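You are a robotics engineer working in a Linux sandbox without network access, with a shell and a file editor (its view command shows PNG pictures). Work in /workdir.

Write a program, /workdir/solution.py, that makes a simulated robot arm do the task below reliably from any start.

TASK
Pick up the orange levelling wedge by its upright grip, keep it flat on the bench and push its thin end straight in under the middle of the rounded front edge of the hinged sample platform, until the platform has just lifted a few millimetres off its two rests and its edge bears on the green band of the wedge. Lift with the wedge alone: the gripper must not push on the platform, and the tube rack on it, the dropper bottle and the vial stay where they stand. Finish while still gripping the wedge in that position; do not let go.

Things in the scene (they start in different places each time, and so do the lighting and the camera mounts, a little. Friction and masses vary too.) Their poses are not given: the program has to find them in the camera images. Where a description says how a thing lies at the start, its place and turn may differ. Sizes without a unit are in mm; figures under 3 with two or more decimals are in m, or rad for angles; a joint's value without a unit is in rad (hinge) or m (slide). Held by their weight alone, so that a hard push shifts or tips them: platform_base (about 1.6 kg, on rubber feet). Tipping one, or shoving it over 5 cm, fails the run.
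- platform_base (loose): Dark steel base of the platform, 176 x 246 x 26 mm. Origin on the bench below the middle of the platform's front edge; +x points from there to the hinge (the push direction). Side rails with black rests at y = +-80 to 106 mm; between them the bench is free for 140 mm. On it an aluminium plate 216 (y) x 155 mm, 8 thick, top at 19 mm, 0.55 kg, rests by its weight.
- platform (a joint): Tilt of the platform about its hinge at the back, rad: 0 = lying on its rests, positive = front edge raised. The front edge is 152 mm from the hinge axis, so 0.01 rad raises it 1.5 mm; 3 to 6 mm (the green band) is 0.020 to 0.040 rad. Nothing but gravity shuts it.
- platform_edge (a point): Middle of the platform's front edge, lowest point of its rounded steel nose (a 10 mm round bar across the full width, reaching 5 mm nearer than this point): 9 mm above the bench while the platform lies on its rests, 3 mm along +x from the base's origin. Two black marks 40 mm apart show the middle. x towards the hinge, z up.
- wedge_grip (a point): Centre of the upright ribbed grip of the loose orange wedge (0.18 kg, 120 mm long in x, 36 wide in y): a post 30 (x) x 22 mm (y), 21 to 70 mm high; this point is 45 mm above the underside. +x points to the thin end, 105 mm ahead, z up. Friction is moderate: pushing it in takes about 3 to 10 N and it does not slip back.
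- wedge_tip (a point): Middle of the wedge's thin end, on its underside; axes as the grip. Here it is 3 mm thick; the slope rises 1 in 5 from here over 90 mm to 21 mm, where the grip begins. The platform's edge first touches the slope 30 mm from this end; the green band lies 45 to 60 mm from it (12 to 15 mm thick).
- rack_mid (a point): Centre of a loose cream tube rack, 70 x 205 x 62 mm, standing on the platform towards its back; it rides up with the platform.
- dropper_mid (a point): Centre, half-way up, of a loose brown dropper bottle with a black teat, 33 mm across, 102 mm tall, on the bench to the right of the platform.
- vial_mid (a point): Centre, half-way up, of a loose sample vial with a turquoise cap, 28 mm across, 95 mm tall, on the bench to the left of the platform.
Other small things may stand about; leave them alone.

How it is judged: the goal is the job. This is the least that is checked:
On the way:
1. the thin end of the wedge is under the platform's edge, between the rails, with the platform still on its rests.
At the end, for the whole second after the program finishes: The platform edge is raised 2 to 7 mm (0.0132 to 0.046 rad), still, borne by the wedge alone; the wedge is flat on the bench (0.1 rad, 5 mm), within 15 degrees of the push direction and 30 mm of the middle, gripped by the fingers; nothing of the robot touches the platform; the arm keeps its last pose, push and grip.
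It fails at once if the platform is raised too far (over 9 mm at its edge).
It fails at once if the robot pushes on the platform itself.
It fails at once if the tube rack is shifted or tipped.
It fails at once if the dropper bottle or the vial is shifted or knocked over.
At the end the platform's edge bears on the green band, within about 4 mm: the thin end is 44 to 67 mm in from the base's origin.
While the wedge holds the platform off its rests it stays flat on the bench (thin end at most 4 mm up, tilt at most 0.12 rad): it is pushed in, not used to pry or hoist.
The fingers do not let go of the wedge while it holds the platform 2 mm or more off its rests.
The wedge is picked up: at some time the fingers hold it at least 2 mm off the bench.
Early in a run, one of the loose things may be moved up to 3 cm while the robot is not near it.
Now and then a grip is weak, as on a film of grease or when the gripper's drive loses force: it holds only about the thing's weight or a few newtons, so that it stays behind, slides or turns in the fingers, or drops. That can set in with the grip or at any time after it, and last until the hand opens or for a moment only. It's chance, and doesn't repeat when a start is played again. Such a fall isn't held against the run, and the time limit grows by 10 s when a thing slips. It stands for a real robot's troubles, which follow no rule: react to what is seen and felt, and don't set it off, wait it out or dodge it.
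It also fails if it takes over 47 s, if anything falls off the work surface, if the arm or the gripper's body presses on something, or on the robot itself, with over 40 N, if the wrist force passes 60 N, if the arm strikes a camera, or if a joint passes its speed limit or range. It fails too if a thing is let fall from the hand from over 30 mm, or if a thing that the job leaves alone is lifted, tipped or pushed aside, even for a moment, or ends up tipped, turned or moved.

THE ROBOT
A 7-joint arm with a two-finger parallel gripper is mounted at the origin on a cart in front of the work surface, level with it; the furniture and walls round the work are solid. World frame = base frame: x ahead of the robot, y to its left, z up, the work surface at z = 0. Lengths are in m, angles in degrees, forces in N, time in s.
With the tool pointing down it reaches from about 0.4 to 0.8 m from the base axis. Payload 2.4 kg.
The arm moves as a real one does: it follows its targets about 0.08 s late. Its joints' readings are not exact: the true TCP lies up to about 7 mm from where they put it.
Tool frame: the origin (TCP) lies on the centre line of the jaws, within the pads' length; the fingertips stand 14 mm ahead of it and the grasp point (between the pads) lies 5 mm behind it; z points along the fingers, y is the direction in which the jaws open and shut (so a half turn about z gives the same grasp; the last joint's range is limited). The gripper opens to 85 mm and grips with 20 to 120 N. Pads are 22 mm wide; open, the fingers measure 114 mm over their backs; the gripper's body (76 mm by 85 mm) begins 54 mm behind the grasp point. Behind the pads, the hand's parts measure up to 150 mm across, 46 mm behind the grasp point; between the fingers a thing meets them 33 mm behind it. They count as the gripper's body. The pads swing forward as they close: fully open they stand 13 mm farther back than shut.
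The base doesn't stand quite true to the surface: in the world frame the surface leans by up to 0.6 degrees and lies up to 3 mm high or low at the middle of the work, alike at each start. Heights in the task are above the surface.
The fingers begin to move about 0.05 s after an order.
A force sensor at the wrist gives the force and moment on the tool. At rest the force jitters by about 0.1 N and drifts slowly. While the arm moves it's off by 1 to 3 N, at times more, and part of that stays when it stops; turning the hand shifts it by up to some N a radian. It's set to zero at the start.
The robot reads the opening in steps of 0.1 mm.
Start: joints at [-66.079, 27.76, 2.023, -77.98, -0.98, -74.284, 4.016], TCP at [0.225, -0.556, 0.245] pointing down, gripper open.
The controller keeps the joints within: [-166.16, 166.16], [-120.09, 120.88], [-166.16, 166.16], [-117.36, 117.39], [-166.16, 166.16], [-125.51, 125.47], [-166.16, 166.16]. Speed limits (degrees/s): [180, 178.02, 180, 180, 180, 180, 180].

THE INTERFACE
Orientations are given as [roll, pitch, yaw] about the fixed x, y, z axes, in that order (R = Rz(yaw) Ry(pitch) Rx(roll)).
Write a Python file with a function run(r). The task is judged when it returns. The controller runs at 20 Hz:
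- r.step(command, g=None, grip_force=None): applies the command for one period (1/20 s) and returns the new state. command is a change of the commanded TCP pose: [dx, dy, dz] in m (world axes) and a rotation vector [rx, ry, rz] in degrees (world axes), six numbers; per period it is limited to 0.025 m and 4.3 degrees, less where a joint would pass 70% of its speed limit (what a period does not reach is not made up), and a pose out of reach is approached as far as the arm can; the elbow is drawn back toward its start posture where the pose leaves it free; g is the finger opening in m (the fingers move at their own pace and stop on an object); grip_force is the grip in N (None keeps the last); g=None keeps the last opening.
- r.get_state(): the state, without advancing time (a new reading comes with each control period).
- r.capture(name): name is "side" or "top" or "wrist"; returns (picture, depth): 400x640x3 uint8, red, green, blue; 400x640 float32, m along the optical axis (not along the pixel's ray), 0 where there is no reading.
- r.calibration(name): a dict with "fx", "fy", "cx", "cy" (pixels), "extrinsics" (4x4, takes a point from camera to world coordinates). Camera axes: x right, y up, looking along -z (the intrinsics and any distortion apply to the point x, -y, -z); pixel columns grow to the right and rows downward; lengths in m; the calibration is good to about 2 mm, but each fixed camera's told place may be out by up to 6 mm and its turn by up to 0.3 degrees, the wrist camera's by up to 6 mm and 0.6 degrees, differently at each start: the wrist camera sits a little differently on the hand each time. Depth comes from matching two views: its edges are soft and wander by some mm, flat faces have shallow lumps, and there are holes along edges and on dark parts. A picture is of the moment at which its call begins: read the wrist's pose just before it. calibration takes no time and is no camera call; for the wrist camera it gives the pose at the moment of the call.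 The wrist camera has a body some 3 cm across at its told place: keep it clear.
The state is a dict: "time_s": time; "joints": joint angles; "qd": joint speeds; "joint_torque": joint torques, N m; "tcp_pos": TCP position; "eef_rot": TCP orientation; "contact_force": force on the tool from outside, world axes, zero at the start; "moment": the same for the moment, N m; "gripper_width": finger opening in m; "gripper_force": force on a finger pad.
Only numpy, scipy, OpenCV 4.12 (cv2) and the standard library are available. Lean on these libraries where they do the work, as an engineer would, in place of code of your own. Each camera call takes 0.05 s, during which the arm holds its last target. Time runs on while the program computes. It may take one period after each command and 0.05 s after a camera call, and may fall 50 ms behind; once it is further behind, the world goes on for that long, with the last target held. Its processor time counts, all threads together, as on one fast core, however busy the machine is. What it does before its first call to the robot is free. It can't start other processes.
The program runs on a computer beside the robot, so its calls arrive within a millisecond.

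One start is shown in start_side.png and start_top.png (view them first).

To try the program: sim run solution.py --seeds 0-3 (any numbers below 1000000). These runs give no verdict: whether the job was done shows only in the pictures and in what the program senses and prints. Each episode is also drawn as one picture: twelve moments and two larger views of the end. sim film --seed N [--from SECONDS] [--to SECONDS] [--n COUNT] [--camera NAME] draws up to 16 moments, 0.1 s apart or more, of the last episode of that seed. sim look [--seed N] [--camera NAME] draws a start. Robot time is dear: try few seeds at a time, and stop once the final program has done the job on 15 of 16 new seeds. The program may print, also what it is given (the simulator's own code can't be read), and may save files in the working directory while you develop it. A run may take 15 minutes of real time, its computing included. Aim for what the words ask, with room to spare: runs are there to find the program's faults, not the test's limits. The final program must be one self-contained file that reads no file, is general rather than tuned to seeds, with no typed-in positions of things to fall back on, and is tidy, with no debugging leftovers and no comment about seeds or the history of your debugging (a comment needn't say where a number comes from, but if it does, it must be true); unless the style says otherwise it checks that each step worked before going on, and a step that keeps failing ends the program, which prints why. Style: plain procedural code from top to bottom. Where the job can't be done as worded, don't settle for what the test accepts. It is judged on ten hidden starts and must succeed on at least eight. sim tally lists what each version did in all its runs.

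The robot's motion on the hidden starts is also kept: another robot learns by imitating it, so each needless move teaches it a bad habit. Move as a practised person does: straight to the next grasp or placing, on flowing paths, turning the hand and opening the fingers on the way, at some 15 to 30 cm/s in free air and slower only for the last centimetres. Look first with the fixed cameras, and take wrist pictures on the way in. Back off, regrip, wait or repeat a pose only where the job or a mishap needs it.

View /workdir/start_side.png

View /workdir/start_top.png

```bash
cd /workdir; ls -la; sim --help; sim run --help; sim look --help; sim film --help; python3 -c "import matplotlib; print(matplotlib.__version__)"; nproc
```

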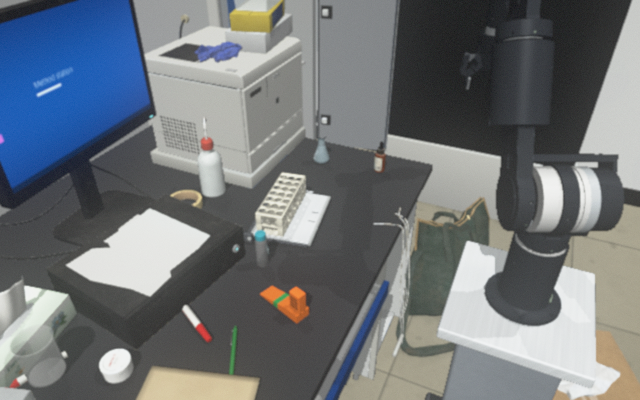

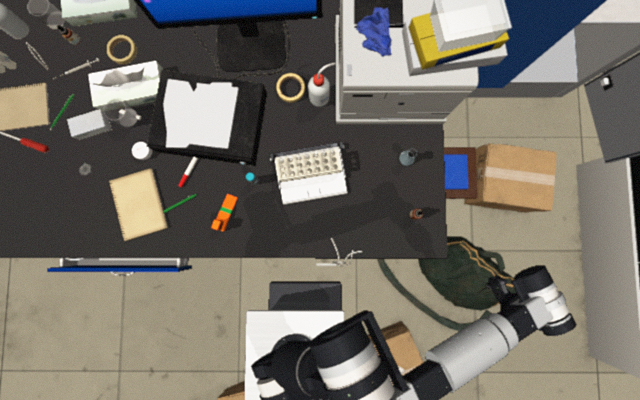

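```text
total 840
drwxr-xr-x  3 agent agent   4096 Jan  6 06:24 .
drwxr-xr-x 23 root  root    4096 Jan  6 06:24 ..
drwxr-xr-x  2 agent agent   4096 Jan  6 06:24 pics
-rw-r--r--  1 agent agent 390831 Jan  1  1970 start_side.png
-rw-r--r--  1 agent agent 451541 Jan  1  1970 start_top.png
usage: sim [-h] {run,look,film,tally} ...

positional arguments:
  {run,look,film,tally}

options:
  -h, --help            show this help message and exit
usage: sim run [-h] [--seeds SEEDS] [--film] program

positional arguments:
  program

options:
  -h, --help     show this help message and exit
  --seeds SEEDS
  --film
usage: sim look [-h] [--seed SEED] [--camera CAMERA]

options:
  -h, --help       show this help message and exit
  --seed SEED
  --camera CAMERA
usage: sim film [-h] [--seed SEED] [--from START] [--to STOP] [--n N]
                [--camera CAMERA]

options:
  -h, --help       show this help message and exit
  --seed SEED
  --from START
  --to STOP
  --n N
  --camera CAMERA
4
Traceback (most recent call last):
  File "<string>", line 1, in <module>
    import matplotlib; print(matplotlib.__version__)
    ^^^^^^^^^^^^^^^^^
ModuleNotFoundError: No module named 'matplotlib'
```

```bash
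cd /workdir; mkdir -p d; cat > grab.py <<'E'
import numpy as np, pickle, os, time
def run(r):
    D={'s':r.get_state()}
    for n in ('top','side','wrist'):
        c=r.calibration(n); D[n]=(*r.capture(n),c)
    print(D['s']); print({n:D[n][2] for n in ('top','side','wrist')})
    pickle.dump(D,open('d/g_%d.pkl'%(time.time()*1000),'wb'))
E
sim run grab.py --seeds 0-5; ls d pics; sim tally
```

```text
seed 0: ran (1.45 s)
  peaks (forces smoothed over 0.04 s; joint_speed as a share of its limit): {'wrist_N': 0.01, 'joint_speed': 0.0}
  printed:
    {'time_s': 0.0, 'joints': array([-66.07978496,  27.81836231,   2.02657755, -78.02886701,
            -0.97460289, -74.28408526,   4.01658902]), 'qd': array([-0.13528233, -0.05425408, -0.09668911, -0.02894403,  0.0288058 ,
            0.24485646,  0.05851429]), 'joint_torque': array([ 9.18535621e-02, -3.50999338e+01, -1.51186960e+00,  1.42261367e+01,
           -6.24874862e-01, -1.66982172e-04,  2.81052010e-02]), 'tcp_pos': array([ 0.22456578, -0.55596083,  0.24430463]), 'eef_rot': array([ 1.79999996e+02,  1.14585114e-01, -6.80030380e+01]), 'contact_force': array([0., 0., 0.]), 'moment': array([-0.00405777, -0.00262471, -0.00610352]), 'gripper_force': 0.0, 'gripper_width': 0.085384}
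    {'top': {'fx': 414.4047617904526, 'fy': 414.4047617904526, 'cx': 321.69124578193976, 'cy': 191.65283676323654, 'extrinsics': array([[ 0.00266   ,  0.99323143, -0.11612172,  0.40749927],
           [-0.99998138,  0.0032797 ,  0.0051459 , -0.06528828],
           [ 0.00549191,  0.11610587,  0.99322166,  1.36611951],
           [ 0.        ,  0.        ,  0.        ,  1.        ]])}, 'side': {'fx': 490.05585148008737, 'fy': 490.05585148008737, 'cx': 314.1361574313041, 'cy': 201.84180593926413, 'extrinsics': array([[-0.91072372,  0.2224277 , -0.34800608,  0.07690878],
           [-0.41291252, -0.50921301,  0.75511943,  0.90458104],
           [-0.00924975,  0.83140124,  0.55559555,  0.79854802],
           [ 0.        ,  0.        ,  0.        ,  1.        ]])}, 'wrist': {'fx': 388.10508840061243, 'fy': 388.10508840061243, 'cx': 318.63274412612145, 'cy': 200.1969817840901, 'extrinsics': array([[-9.26794369e-01,  3.59395628e-01,  1.09027428e-01,
             2.49816066e-01],
           [-3.75568469e-01, -8.87439691e-01, -2.67206137e-01,
            -6.24930482e-01],
           [ 7.22549854e-04, -2.88592407e-01,  9.57451775e-01,
             3.73660209e-01],
           [ 0.00000000e+00,  0.00000000e+00,  0.00000000e+00,
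             1.00000000e+00]])}}
seed 1: ran (1.45 s)
  peaks (forces smoothed over 0.04 s; joint_speed as a share of its limit): {'wrist_N': 0.01, 'joint_speed': 0.0}
  printed:
    {'time_s': 0.0, 'joints': array([-66.07967712,  27.81846115,   2.02642715, -78.02897436,
            -0.97457242, -74.2838    ,   4.01637585]), 'qd': array([-0.11530883, -0.00352854,  0.16390396,  0.0892182 ,  0.04595119,
            0.14117841,  0.09764601]), 'joint_torque': array([ 9.59521739e-02, -3.50694362e+01, -1.49720831e+00,  1.42624406e+01,
           -5.97708018e-01,  1.15462191e-02,  2.76276912e-02]), 'tcp_pos': array([ 0.22456589, -0.55596131,  0.24430295]), 'eef_rot': array([ 1.79999965e+02,  1.14506114e-01, -6.80028566e+01]), 'contact_force': array([0., 0., 0.]), 'moment': array([ 0.00602302, -0.01378039,  0.00407707]), 'gripper_force': 0.0, 'gripper_width': 0.085384}
    {'top': {'fx': 414.4047617904526, 'fy': 414.4047617904526, 'cx': 321.69124578193976, 'cy': 191.65283676323654, 'extrinsics': array([[-0.0192268 ,  0.99560698, -0.09163559,  0.40726762],
           [-0.99977957, -0.01837198,  0.01016291, -0.07599497],
           [ 0.00843474,  0.09181079,  0.99574075,  1.36167472],
           [ 0.        ,  0.        ,  0.        ,  1.        ]])}, 'side': {'fx': 490.05585148008737, 'fy': 490.05585148008737, 'cx': 314.1361574313041, 'cy': 201.84180593926413, 'extrinsics': array([[-0.91800774,  0.22386144, -0.32733446,  0.09453201],
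           [-0.39654921, -0.52495342,  0.75310865,  0.9096562 ],
           [-0.00324336,  0.82116378,  0.57068338,  0.82170136],
           [ 0.        ,  0.        ,  0.        ,  1.        ]])}, 'wrist': {'fx': 388.10508840061243, 'fy': 388.10508840061243, 'cx': 318.63274412612145, 'cy': 200.1969817840901, 'extrinsics': array([[-9.26794369e-01,  3.59395628e-01,  1.09027428e-01,
             2.49810897e-01],
           [-3.75568469e-01, -8.87439691e-01, -2.67206137e-01,
            -6.24932184e-01],
           [ 7.22549854e-04, -2.88592407e-01,  9.57451775e-01,
             3.73664987e-01],
           [ 0.00000000e+00,  0.00000000e+00,  0.00000000e+00,
             1.00000000e+00]])}}
seed 2: ran (1.45 s)
  peaks (forces smoothed over 0.04 s; joint_speed as a share of its limit): {'wrist_N': 0.01, 'joint_speed': 0.0}
  printed:
    {'time_s': 0.0, 'joints': array([-66.07953196,  27.81846484,   2.02649651, -78.02887706,
            -0.97468976, -74.28371347,   4.01644772]), 'qd': array([ 0.08645082,  0.05096844,  0.09828545, -0.12852101,  0.02908983,
            0.07148488,  0.05542449]), 'joint_torque': array([ 9.13033743e-02, -3.50974295e+01, -1.54278933e+00,  1.42258040e+01,
           -6.16519728e-01,  1.90284410e-03, -4.88273634e-03]), 'tcp_pos': array([ 0.22456791, -0.55596189,  0.24430361]), 'eef_rot': array([ 1.79999896e+02,  1.14319660e-01, -6.80026917e+01]), 'contact_force': array([0., 0., 0.]), 'moment': array([ 0.00151688,  0.00791364, -0.00431007]), 'gripper_force': 0.0, 'gripper_width': 0.085384}
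    {'top': {'fx': 414.4047617904526, 'fy': 414.4047617904526, 'cx': 321.69124578193976, 'cy': 191.65283676323654, 'extrinsics': array([[-2.92910342e-02,  9.93201611e-01, -1.12661417e-01,
             3.93590571e-01],
           [-9.99567653e-01, -2.93927157e-02,  7.58713628e-04,
            -8.34153686e-02],
           [-2.55786940e-03,  1.12634932e-01,  9.93633146e-01,
             1.39059483e+00],
           [ 0.00000000e+00,  0.00000000e+00,  0.00000000e+00,
             1.00000000e+00]])}, 'side': {'fx': 490.05585148008737, 'fy': 490.05585148008737, 'cx': 314.1361574313041, 'cy': 201.84180593926413, 'extrinsics': array([[-0.90835441,  0.22317692, -0.35367262,  0.09960242],
           [-0.41776512, -0.52285763,  0.74302907,  0.90458585],
           [-0.0190935 ,  0.82268582,  0.56817557,  0.81679771],
           [ 0.        ,  0.        ,  0.        ,  1.        ]])}, 'wrist': {'fx': 388.10508840061243, 'fy': 388.10508840061243, 'cx': 318.63274412612145, 'cy': 200.1969817840901, 'extrinsics': array([[-9.26794369e-01,  3.59395628e-01,  1.09027428e-01,
             2.49803305e-01],
           [-3.75568469e-01, -8.87439691e-01, -2.67206137e-01,
            -6.24931987e-01],
           [ 7.22549854e-04, -2.88592407e-01,  9.57451775e-01,
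             3.73670875e-01],
           [ 0.00000000e+00,  0.00000000e+00,  0.00000000e+00,
             1.00000000e+00]])}}
seed 3: ran (1.45 s)
  peaks (forces smoothed over 0.04 s; joint_speed as a share of its limit): {'wrist_N': 0.01, 'joint_speed': 0.0}
  printed:
    {'time_s': 0.0, 'joints': array([-66.07963655,  27.81844543,   2.02638879, -78.02888932,
            -0.97442727, -74.28385682,   4.01648173]), 'qd': array([ 0.01515374,  0.07792571, -0.01052405, -0.09671901, -0.03708438,
           -0.04560718,  0.03761236]), 'joint_torque': array([ 1.22266351e-01, -3.50844060e+01, -1.52686689e+00,  1.41979520e+01,
           -6.17312610e-01,  1.96043956e-02,  3.39926632e-02]), 'tcp_pos': array([ 0.2245667 , -0.55596119,  0.24430362]), 'eef_rot': array([-1.79999912e+02,  1.14471352e-01, -6.80029966e+01]), 'contact_force': array([0., 0., 0.]), 'moment': array([-0.00400858, -0.00557265, -0.00852155]), 'gripper_force': 0.0, 'gripper_width': 0.085384}
    {'top': {'fx': 414.4047617904526, 'fy': 414.4047617904526, 'cx': 321.69124578193976, 'cy': 191.65283676323654, 'extrinsics': array([[-1.24646083e-02,  9.94994715e-01, -9.91471134e-02,
             4.08831882e-01],
           [-9.99922280e-01, -1.24288496e-02,  9.78342531e-04,
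            -8.38598600e-02],
           [-2.58838913e-04,  9.91516023e-02,  9.95072305e-01,
             1.38548638e+00],
           [ 0.00000000e+00,  0.00000000e+00,  0.00000000e+00,
             1.00000000e+00]])}, 'side': {'fx': 490.05585148008737, 'fy': 490.05585148008737, 'cx': 314.1361574313041, 'cy': 201.84180593926413, 'extrinsics': array([[-0.89086791,  0.27897143, -0.35850986,  0.07654924],
           [-0.45344557, -0.49880705,  0.73863295,  0.90211731],
           [ 0.02723024,  0.8205891 ,  0.57086955,  0.81354381],
           [ 0.        ,  0.        ,  0.        ,  1.        ]])}, 'wrist': {'fx': 388.10508840061243, 'fy': 388.10508840061243, 'cx': 318.63274412612145, 'cy': 200.1969817840901, 'extrinsics': array([[-9.26794369e-01,  3.59395628e-01,  1.09027428e-01,
             2.49811744e-01],
           [-3.75568469e-01, -8.87439691e-01, -2.67206137e-01,
            -6.24929314e-01],
           [ 7.22549854e-04, -2.88592407e-01,  9.57451775e-01,
             3.73663206e-01],
           [ 0.00000000e+00,  0.00000000e+00,  0.00000000e+00,
             1.00000000e+00]])}}
seed 4: ran (1.45 s)
  peaks (forces smoothed over 0.04 s; joint_speed as a share of its limit): {'wrist_N': 0.01, 'joint_speed': 0.0}
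  printed:
    {'time_s': 0.0, 'joints': array([-66.0796517 ,  27.81846569,   2.02646606, -78.02880285,
            -0.97454993, -74.28386417,   4.0162477 ]), 'qd': array([-0.03818569, -0.05834076, -0.04627553,  0.0032693 ,  0.0153013 ,
            0.01013949,  0.03725822]), 'joint_torque': array([ 1.02247955e-01, -3.51221113e+01, -1.53801169e+00,  1.42313969e+01,
           -6.31186330e-01,  4.20522666e-02, -1.22707674e-02]), 'tcp_pos': array([ 0.22456696, -0.55596187,  0.24430403]), 'eef_rot': array([-1.79999989e+02,  1.14405659e-01, -6.80026775e+01]), 'contact_force': array([0., 0., 0.]), 'moment': array([ 0.01582807, -0.01136838,  0.01699754]), 'gripper_force': 0.0, 'gripper_width': 0.085384}
    {'top': {'fx': 414.4047617904526, 'fy': 414.4047617904526, 'cx': 321.69124578193976, 'cy': 191.65283676323654, 'extrinsics': array([[-0.03277396,  0.99246628, -0.11805318,  0.40945169],
           [-0.99942608, -0.03153101,  0.01238155, -0.0778005 ],
           [ 0.00856593,  0.11839122,  0.99293008,  1.35827509],
           [ 0.        ,  0.        ,  0.        ,  1.        ]])}, 'side': {'fx': 490.05585148008737, 'fy': 490.05585148008737, 'cx': 314.1361574313041, 'cy': 201.84180593926413, 'extrinsics': array([[-0.89769527,  0.26398603, -0.35278122,  0.08355015],
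           [-0.43990339, -0.49141904,  0.75165972,  0.91092865],
           [ 0.02506426,  0.82995102,  0.55727289,  0.82227826],
           [ 0.        ,  0.        ,  0.        ,  1.        ]])}, 'wrist': {'fx': 388.10508840061243, 'fy': 388.10508840061243, 'cx': 318.63274412612145, 'cy': 200.1969817840901, 'extrinsics': array([[-9.26794369e-01,  3.59395628e-01,  1.09027428e-01,
             2.49811498e-01],
           [-3.75568469e-01, -8.87439691e-01, -2.67206137e-01,
            -6.24933825e-01],
           [ 7.22549854e-04, -2.88592407e-01,  9.57451775e-01,
             3.73665140e-01],
           [ 0.00000000e+00,  0.00000000e+00,  0.00000000e+00,
             1.00000000e+00]])}}
seed 5: ran (1.45 s)
  peaks (forces smoothed over 0.04 s; joint_speed as a share of its limit): {'wrist_N': 0.01, 'joint_speed': 0.0}
  printed:
    {'time_s': 0.0, 'joints': array([-66.07962843,  27.81835133,   2.02643801, -78.02905378,
            -0.97452944, -74.28399968,   4.01621503]), 'qd': array([-0.06568877, -0.11876178,  0.05796605, -0.03107328,  0.0231219 ,
           -0.1347689 , -0.04193374]), 'joint_torque': array([ 1.14968412e-01, -3.51295187e+01, -1.51006019e+00,  1.41839142e+01,
           -6.36689687e-01, -5.67117647e-03,  4.05507958e-02]), 'tcp_pos': array([ 0.22456597, -0.55595958,  0.24430352]), 'eef_rot': array([ 1.79999996e+02,  1.14677860e-01, -6.80026478e+01]), 'contact_force': array([0., 0., 0.]), 'moment': array([-0.00133765,  0.00358048,  0.00573954]), 'gripper_force': 0.0, 'gripper_width': 0.085384}
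    {'top': {'fx': 414.4047617904526, 'fy': 414.4047617904526, 'cx': 321.69124578193976, 'cy': 191.65283676323654, 'extrinsics': array([[-0.01977634,  0.99210448, -0.12384508,  0.38392384],
           [-0.99979083, -0.01897776,  0.00762472, -0.07750771],
           [ 0.00521422,  0.12396996,  0.99227227,  1.38832756],
           [ 0.        ,  0.        ,  0.        ,  1.        ]])}, 'side': {'fx': 490.05585148008737, 'fy': 490.05585148008737, 'cx': 314.1361574313041, 'cy': 201.84180593926413, 'extrinsics': array([[-0.91598526,  0.21943042, -0.33588881,  0.10546292],
           [-0.40090008, -0.53358175,  0.74469433,  0.89941134],
           [-0.01581554,  0.81678688,  0.57672269,  0.8075991 ],
           [ 0.        ,  0.        ,  0.        ,  1.        ]])}, 'wrist': {'fx': 388.10508840061243, 'fy': 388.10508840061243, 'cx': 318.63274412612145, 'cy': 200.1969817840901, 'extrinsics': array([[-9.26794369e-01,  3.59395628e-01,  1.09027428e-01,
             2.49806453e-01],
           [-3.75568469e-01, -8.87439691e-01, -2.67206137e-01,
            -6.24930407e-01],
           [ 7.22549854e-04, -2.88592407e-01,  9.57451775e-01,
             3.73667807e-01],
           [ 0.00000000e+00,  0.00000000e+00,  0.00000000e+00,
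             1.00000000e+00]])}}
6 run
d:
g_1799216696348.pkl
g_1799216696468.pkl
g_1799216696583.pkl
g_1799216696628.pkl
g_1799216704806.pkl
g_1799216704916.pkl

pics:
version 1, grab.py: 6 runs, on seeds 0-5; peak wrist force 0 N, highest fall 0 mm, largest shift of a thing to be left alone 0 mm
The program as it stands hasn't run.
```

```bash
cd /workdir; cat > off.py <<'E'
import numpy as np, cv2, pickle, glob
fs=sorted(glob.glob('d/g_*.pkl')); Ds=[pickle.load(open(f,'rb')) for f in fs]
def cloud(d,c):
    v,u=np.mgrid[:400,:640]
    p=np.stack([(u-c['cx'])/c['fx']*d,-(v-c['cy'])/c['fy']*d,-d],-1)
    E=c['extrinsics']; return p@E[:3,:3].T+E[:3,3]
if __name__=='__main__':
    print(Ds[0]['top'][2].keys())
    ims=[cv2.resize(D['top'][0][100:280,160:480],None,fx=2.5,fy=2.5,interpolation=cv2.INTER_CUBIC) for D in Ds]
    cv2.imwrite('a.png',np.vstack([np.hstack(ims[i:i+2]) for i in (0,2,4)])[...,::-1])
    ims=[]
    for D in Ds:
        P=cloud(*D['top'][1:]); z=np.clip((P[...,2]+.01)/.1*255,0,255).astype('u1'); z=cv2.applyColorMap(z,cv2.COLORMAP_JET); z[D['top'][1]==0]=0
        ims.append(cv2.resize(z[100:280,160:480],None,fx=2.5,fy=2.5,interpolation=cv2.INTER_NEAREST))
    cv2.imwrite('b.png',np.vstack([np.hstack(ims[i:i+2]) for i in (0,2,4)]))
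    ims=[cv2.resize(D['side'][0][120:400,130:450],None,fx=2,fy=2,interpolation=cv2.INTER_CUBIC) for D in Ds]
    cv2.imwrite('c.png',np.vstack([np.hstack(ims[i:i+3]) for i in (0,3)])[...,::-1])
    cv2.imwrite('w.png',Ds[0]['wrist'][0][...,::-1])
E
python3 off.py
```

View /workdir/a.png

View /workdir/b.png

View /workdir/c.png

View /workdir/w.png

```text
dict_keys(['fx', 'fy', 'cx', 'cy', 'extrinsics'])
```

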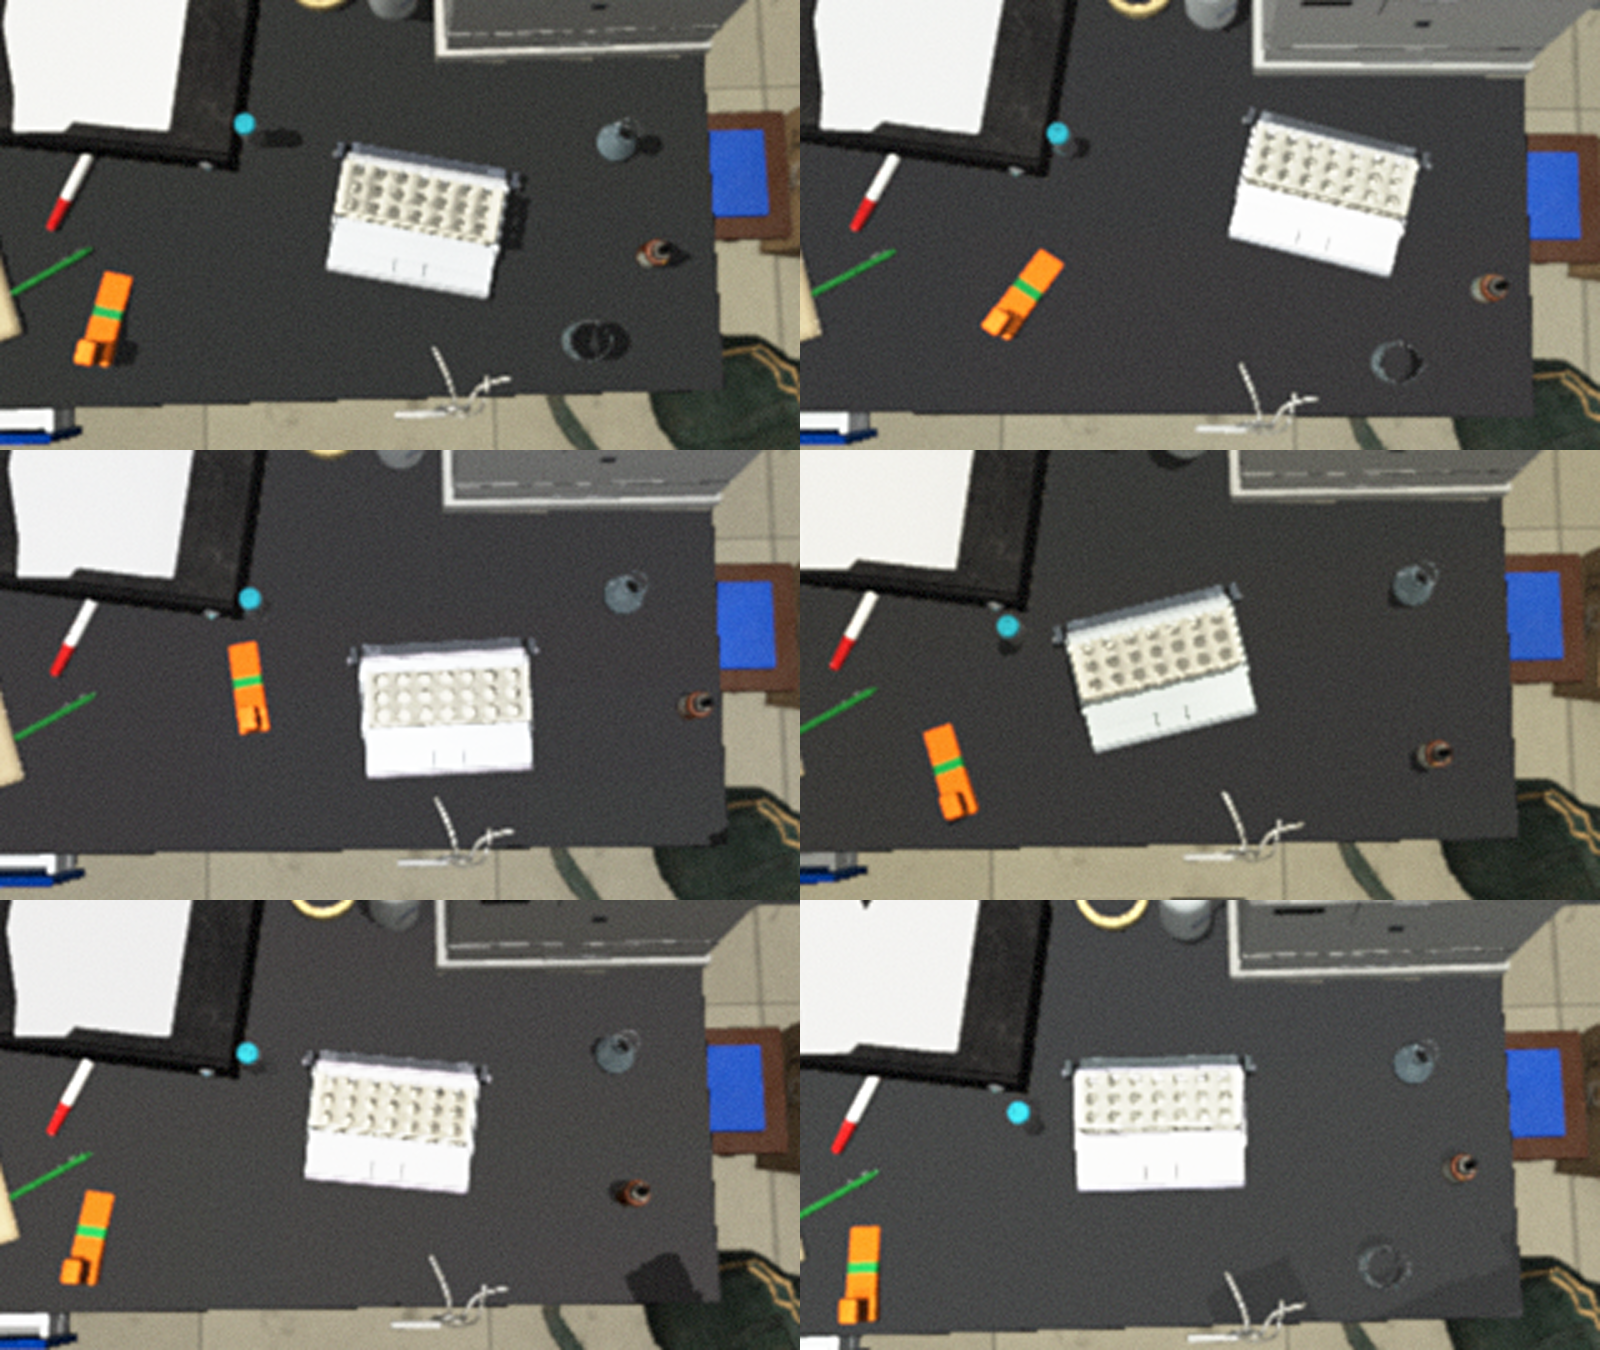

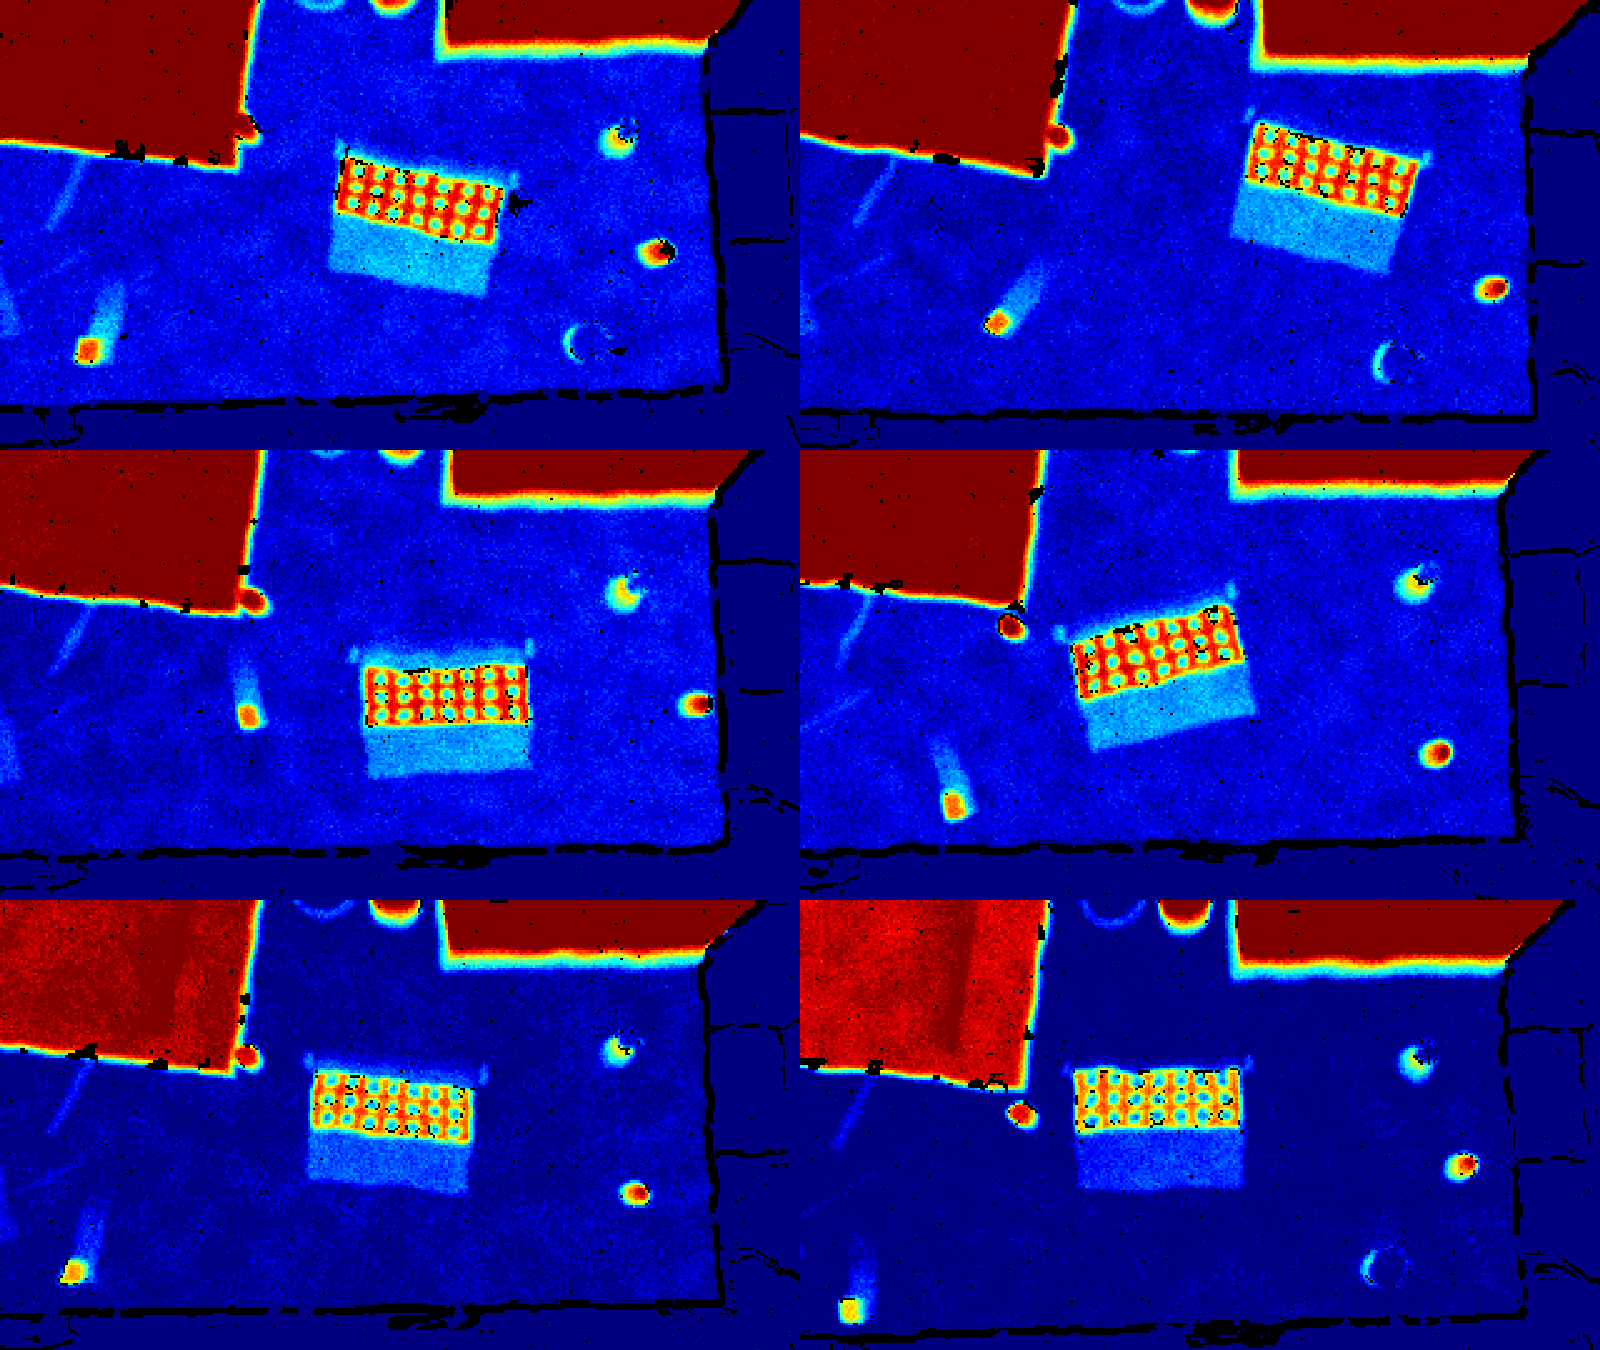

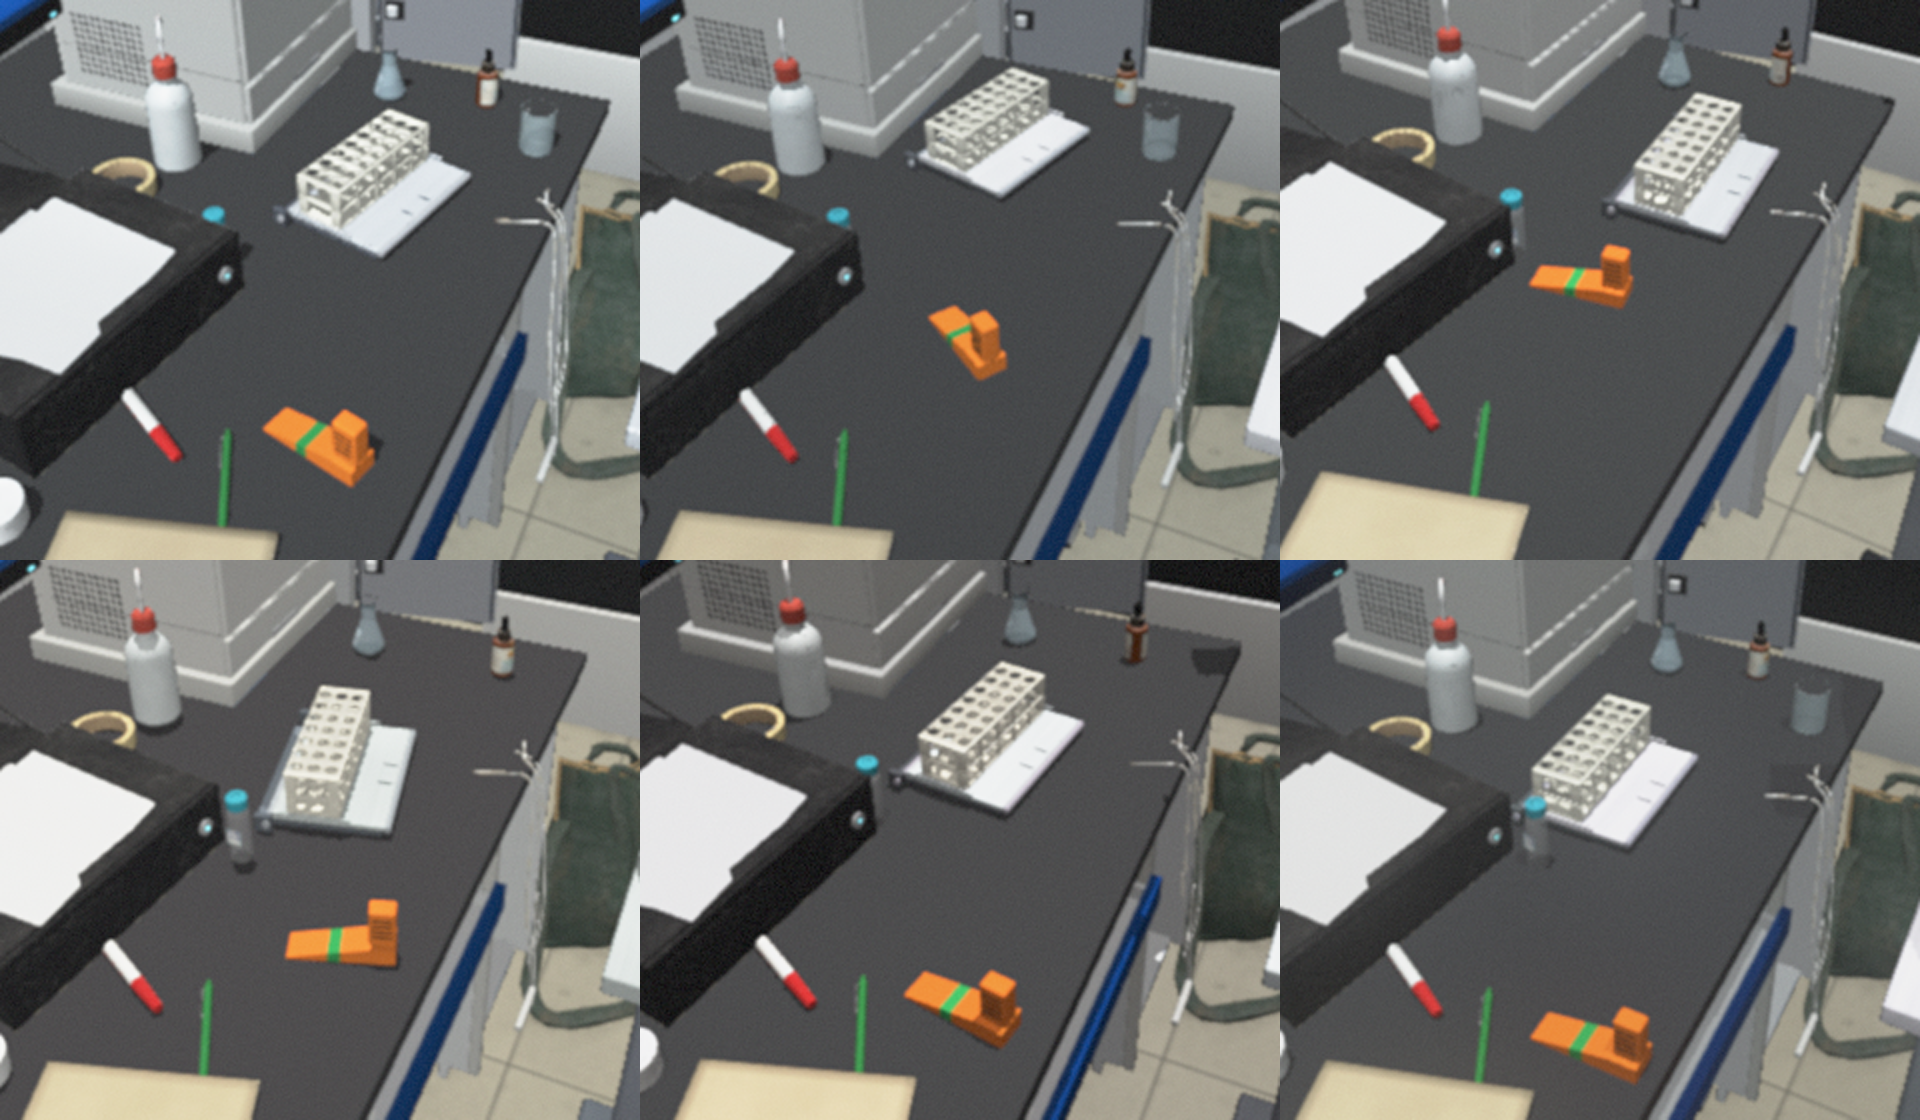

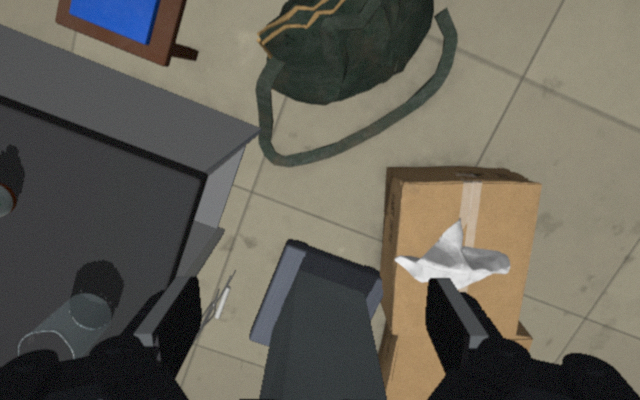

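```bash
cd /workdir; cat > t1.py <<'E'
from off import *
from scipy.spatial.transform import Rotation as Ro
D=Ds[0]; T=np.eye(4); T[:3,:3]=Ro.from_euler('xyz',D['s']['eef_rot'],degrees=True).as_matrix(); T[:3,3]=D['s']['tcp_pos']
print(np.round(np.linalg.inv(T)@D['wrist'][2]['extrinsics'],4))
ims=[]
for D in Ds:
    rgb,d,c=D['top']; P=cloud(d,c)
    m=(d>0)&(abs(P[...,2])<.015)&(P[...,0]>.35)&(P[...,0]<.8)&(abs(P[...,1])<.45)
    Q=P[m]; A=np.c_[Q[:,:2]-[.55,0],np.ones(len(Q))]; k=np.ones(len(Q),bool)
    for t in(.008,.004,.003): co=np.linalg.lstsq(A[k],Q[k,2],rcond=None)[0]; k=abs(A@co-Q[:,2])<t
    b=(d>0)&(abs(P[...,2])<.015)&(abs(P[...,1]+.05)<.25)&(P[...,0]>.25)
    print(np.round(co,4),'edge',np.percentile(P[b][:,0],.2))
    # ortho at z=0.019
    xs=np.arange(.8,.3,-.001); ys=np.arange(.4,-.5,-.001); X,Y=np.meshgrid(xs,ys,indexing='ij')
    W=np.stack([X,Y,0*X+co[2]+.019],-1); E=c['extrinsics']; p=(W-E[:3,3])@E[:3,:3]
    o=cv2.remap(rgb,(c['cx']+c['fx']*p[...,0]/-p[...,2]).astype('f4'),(c['cy']-c['fy']*p[...,1]/-p[...,2]).astype('f4'),cv2.INTER_CUBIC)
    o[::100]=(0,255,255); o[:,::100]=(0,255,255); ims.append(o)
cv2.imwrite('a.png',np.vstack([np.hstack(ims[i:i+2]) for i in (0,2,4)])[...,::-1])
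E
python3 t1.py; for s in 6 7 8 9 10 11 12 13 14 15 16 17; do sim look --seed $s --camera top; done; ls pics; sim tally
```

View /workdir/a.png

```text
[[ 1.100e-03  9.580e-01  2.867e-01  7.310e-02]
 [ 1.000e+00 -8.000e-04 -1.000e-03  2.400e-03]
 [-7.000e-04  2.867e-01 -9.580e-01 -1.295e-01]
 [ 0.000e+00  0.000e+00  0.000e+00  1.000e+00]]
[-0.0004 -0.0018  0.0004] edge 0.33280868047588325
[-0.0035 -0.0028 -0.0025] edge 0.3307971291441177
[-0.0031 -0.0081 -0.0017] edge 0.32780573949676794
[-0.0026 -0.0006 -0.0015] edge 0.3239596706516847
[-0.002  -0.0026 -0.0084] edge 0.327953690211804
[-0.0029 -0.0015 -0.0116] edge 0.3250165506778728
picture: /workdir/pics/look_1.png
picture: /workdir/pics/look_2.png
picture: /workdir/pics/look_3.png
picture: /workdir/pics/look_4.png
picture: /workdir/pics/look_5.png
picture: /workdir/pics/look_6.png
picture: /workdir/pics/look_7.png
picture: /workdir/pics/look_8.png
picture: /workdir/pics/look_9.png
picture: /workdir/pics/look_10.png
picture: /workdir/pics/look_11.png
picture: /workdir/pics/look_12.png
look_1.png
look_10.png
look_11.png
look_12.png
look_2.png
look_3.png
look_4.png
look_5.png
look_6.png
look_7.png
look_8.png
look_9.png
version 1, grab.py: 6 runs, on seeds 0-5; peak wrist force 0 N, highest fall 0 mm, largest shift of a thing to be left alone 0 mm
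The program as it stands hasn't run.
```

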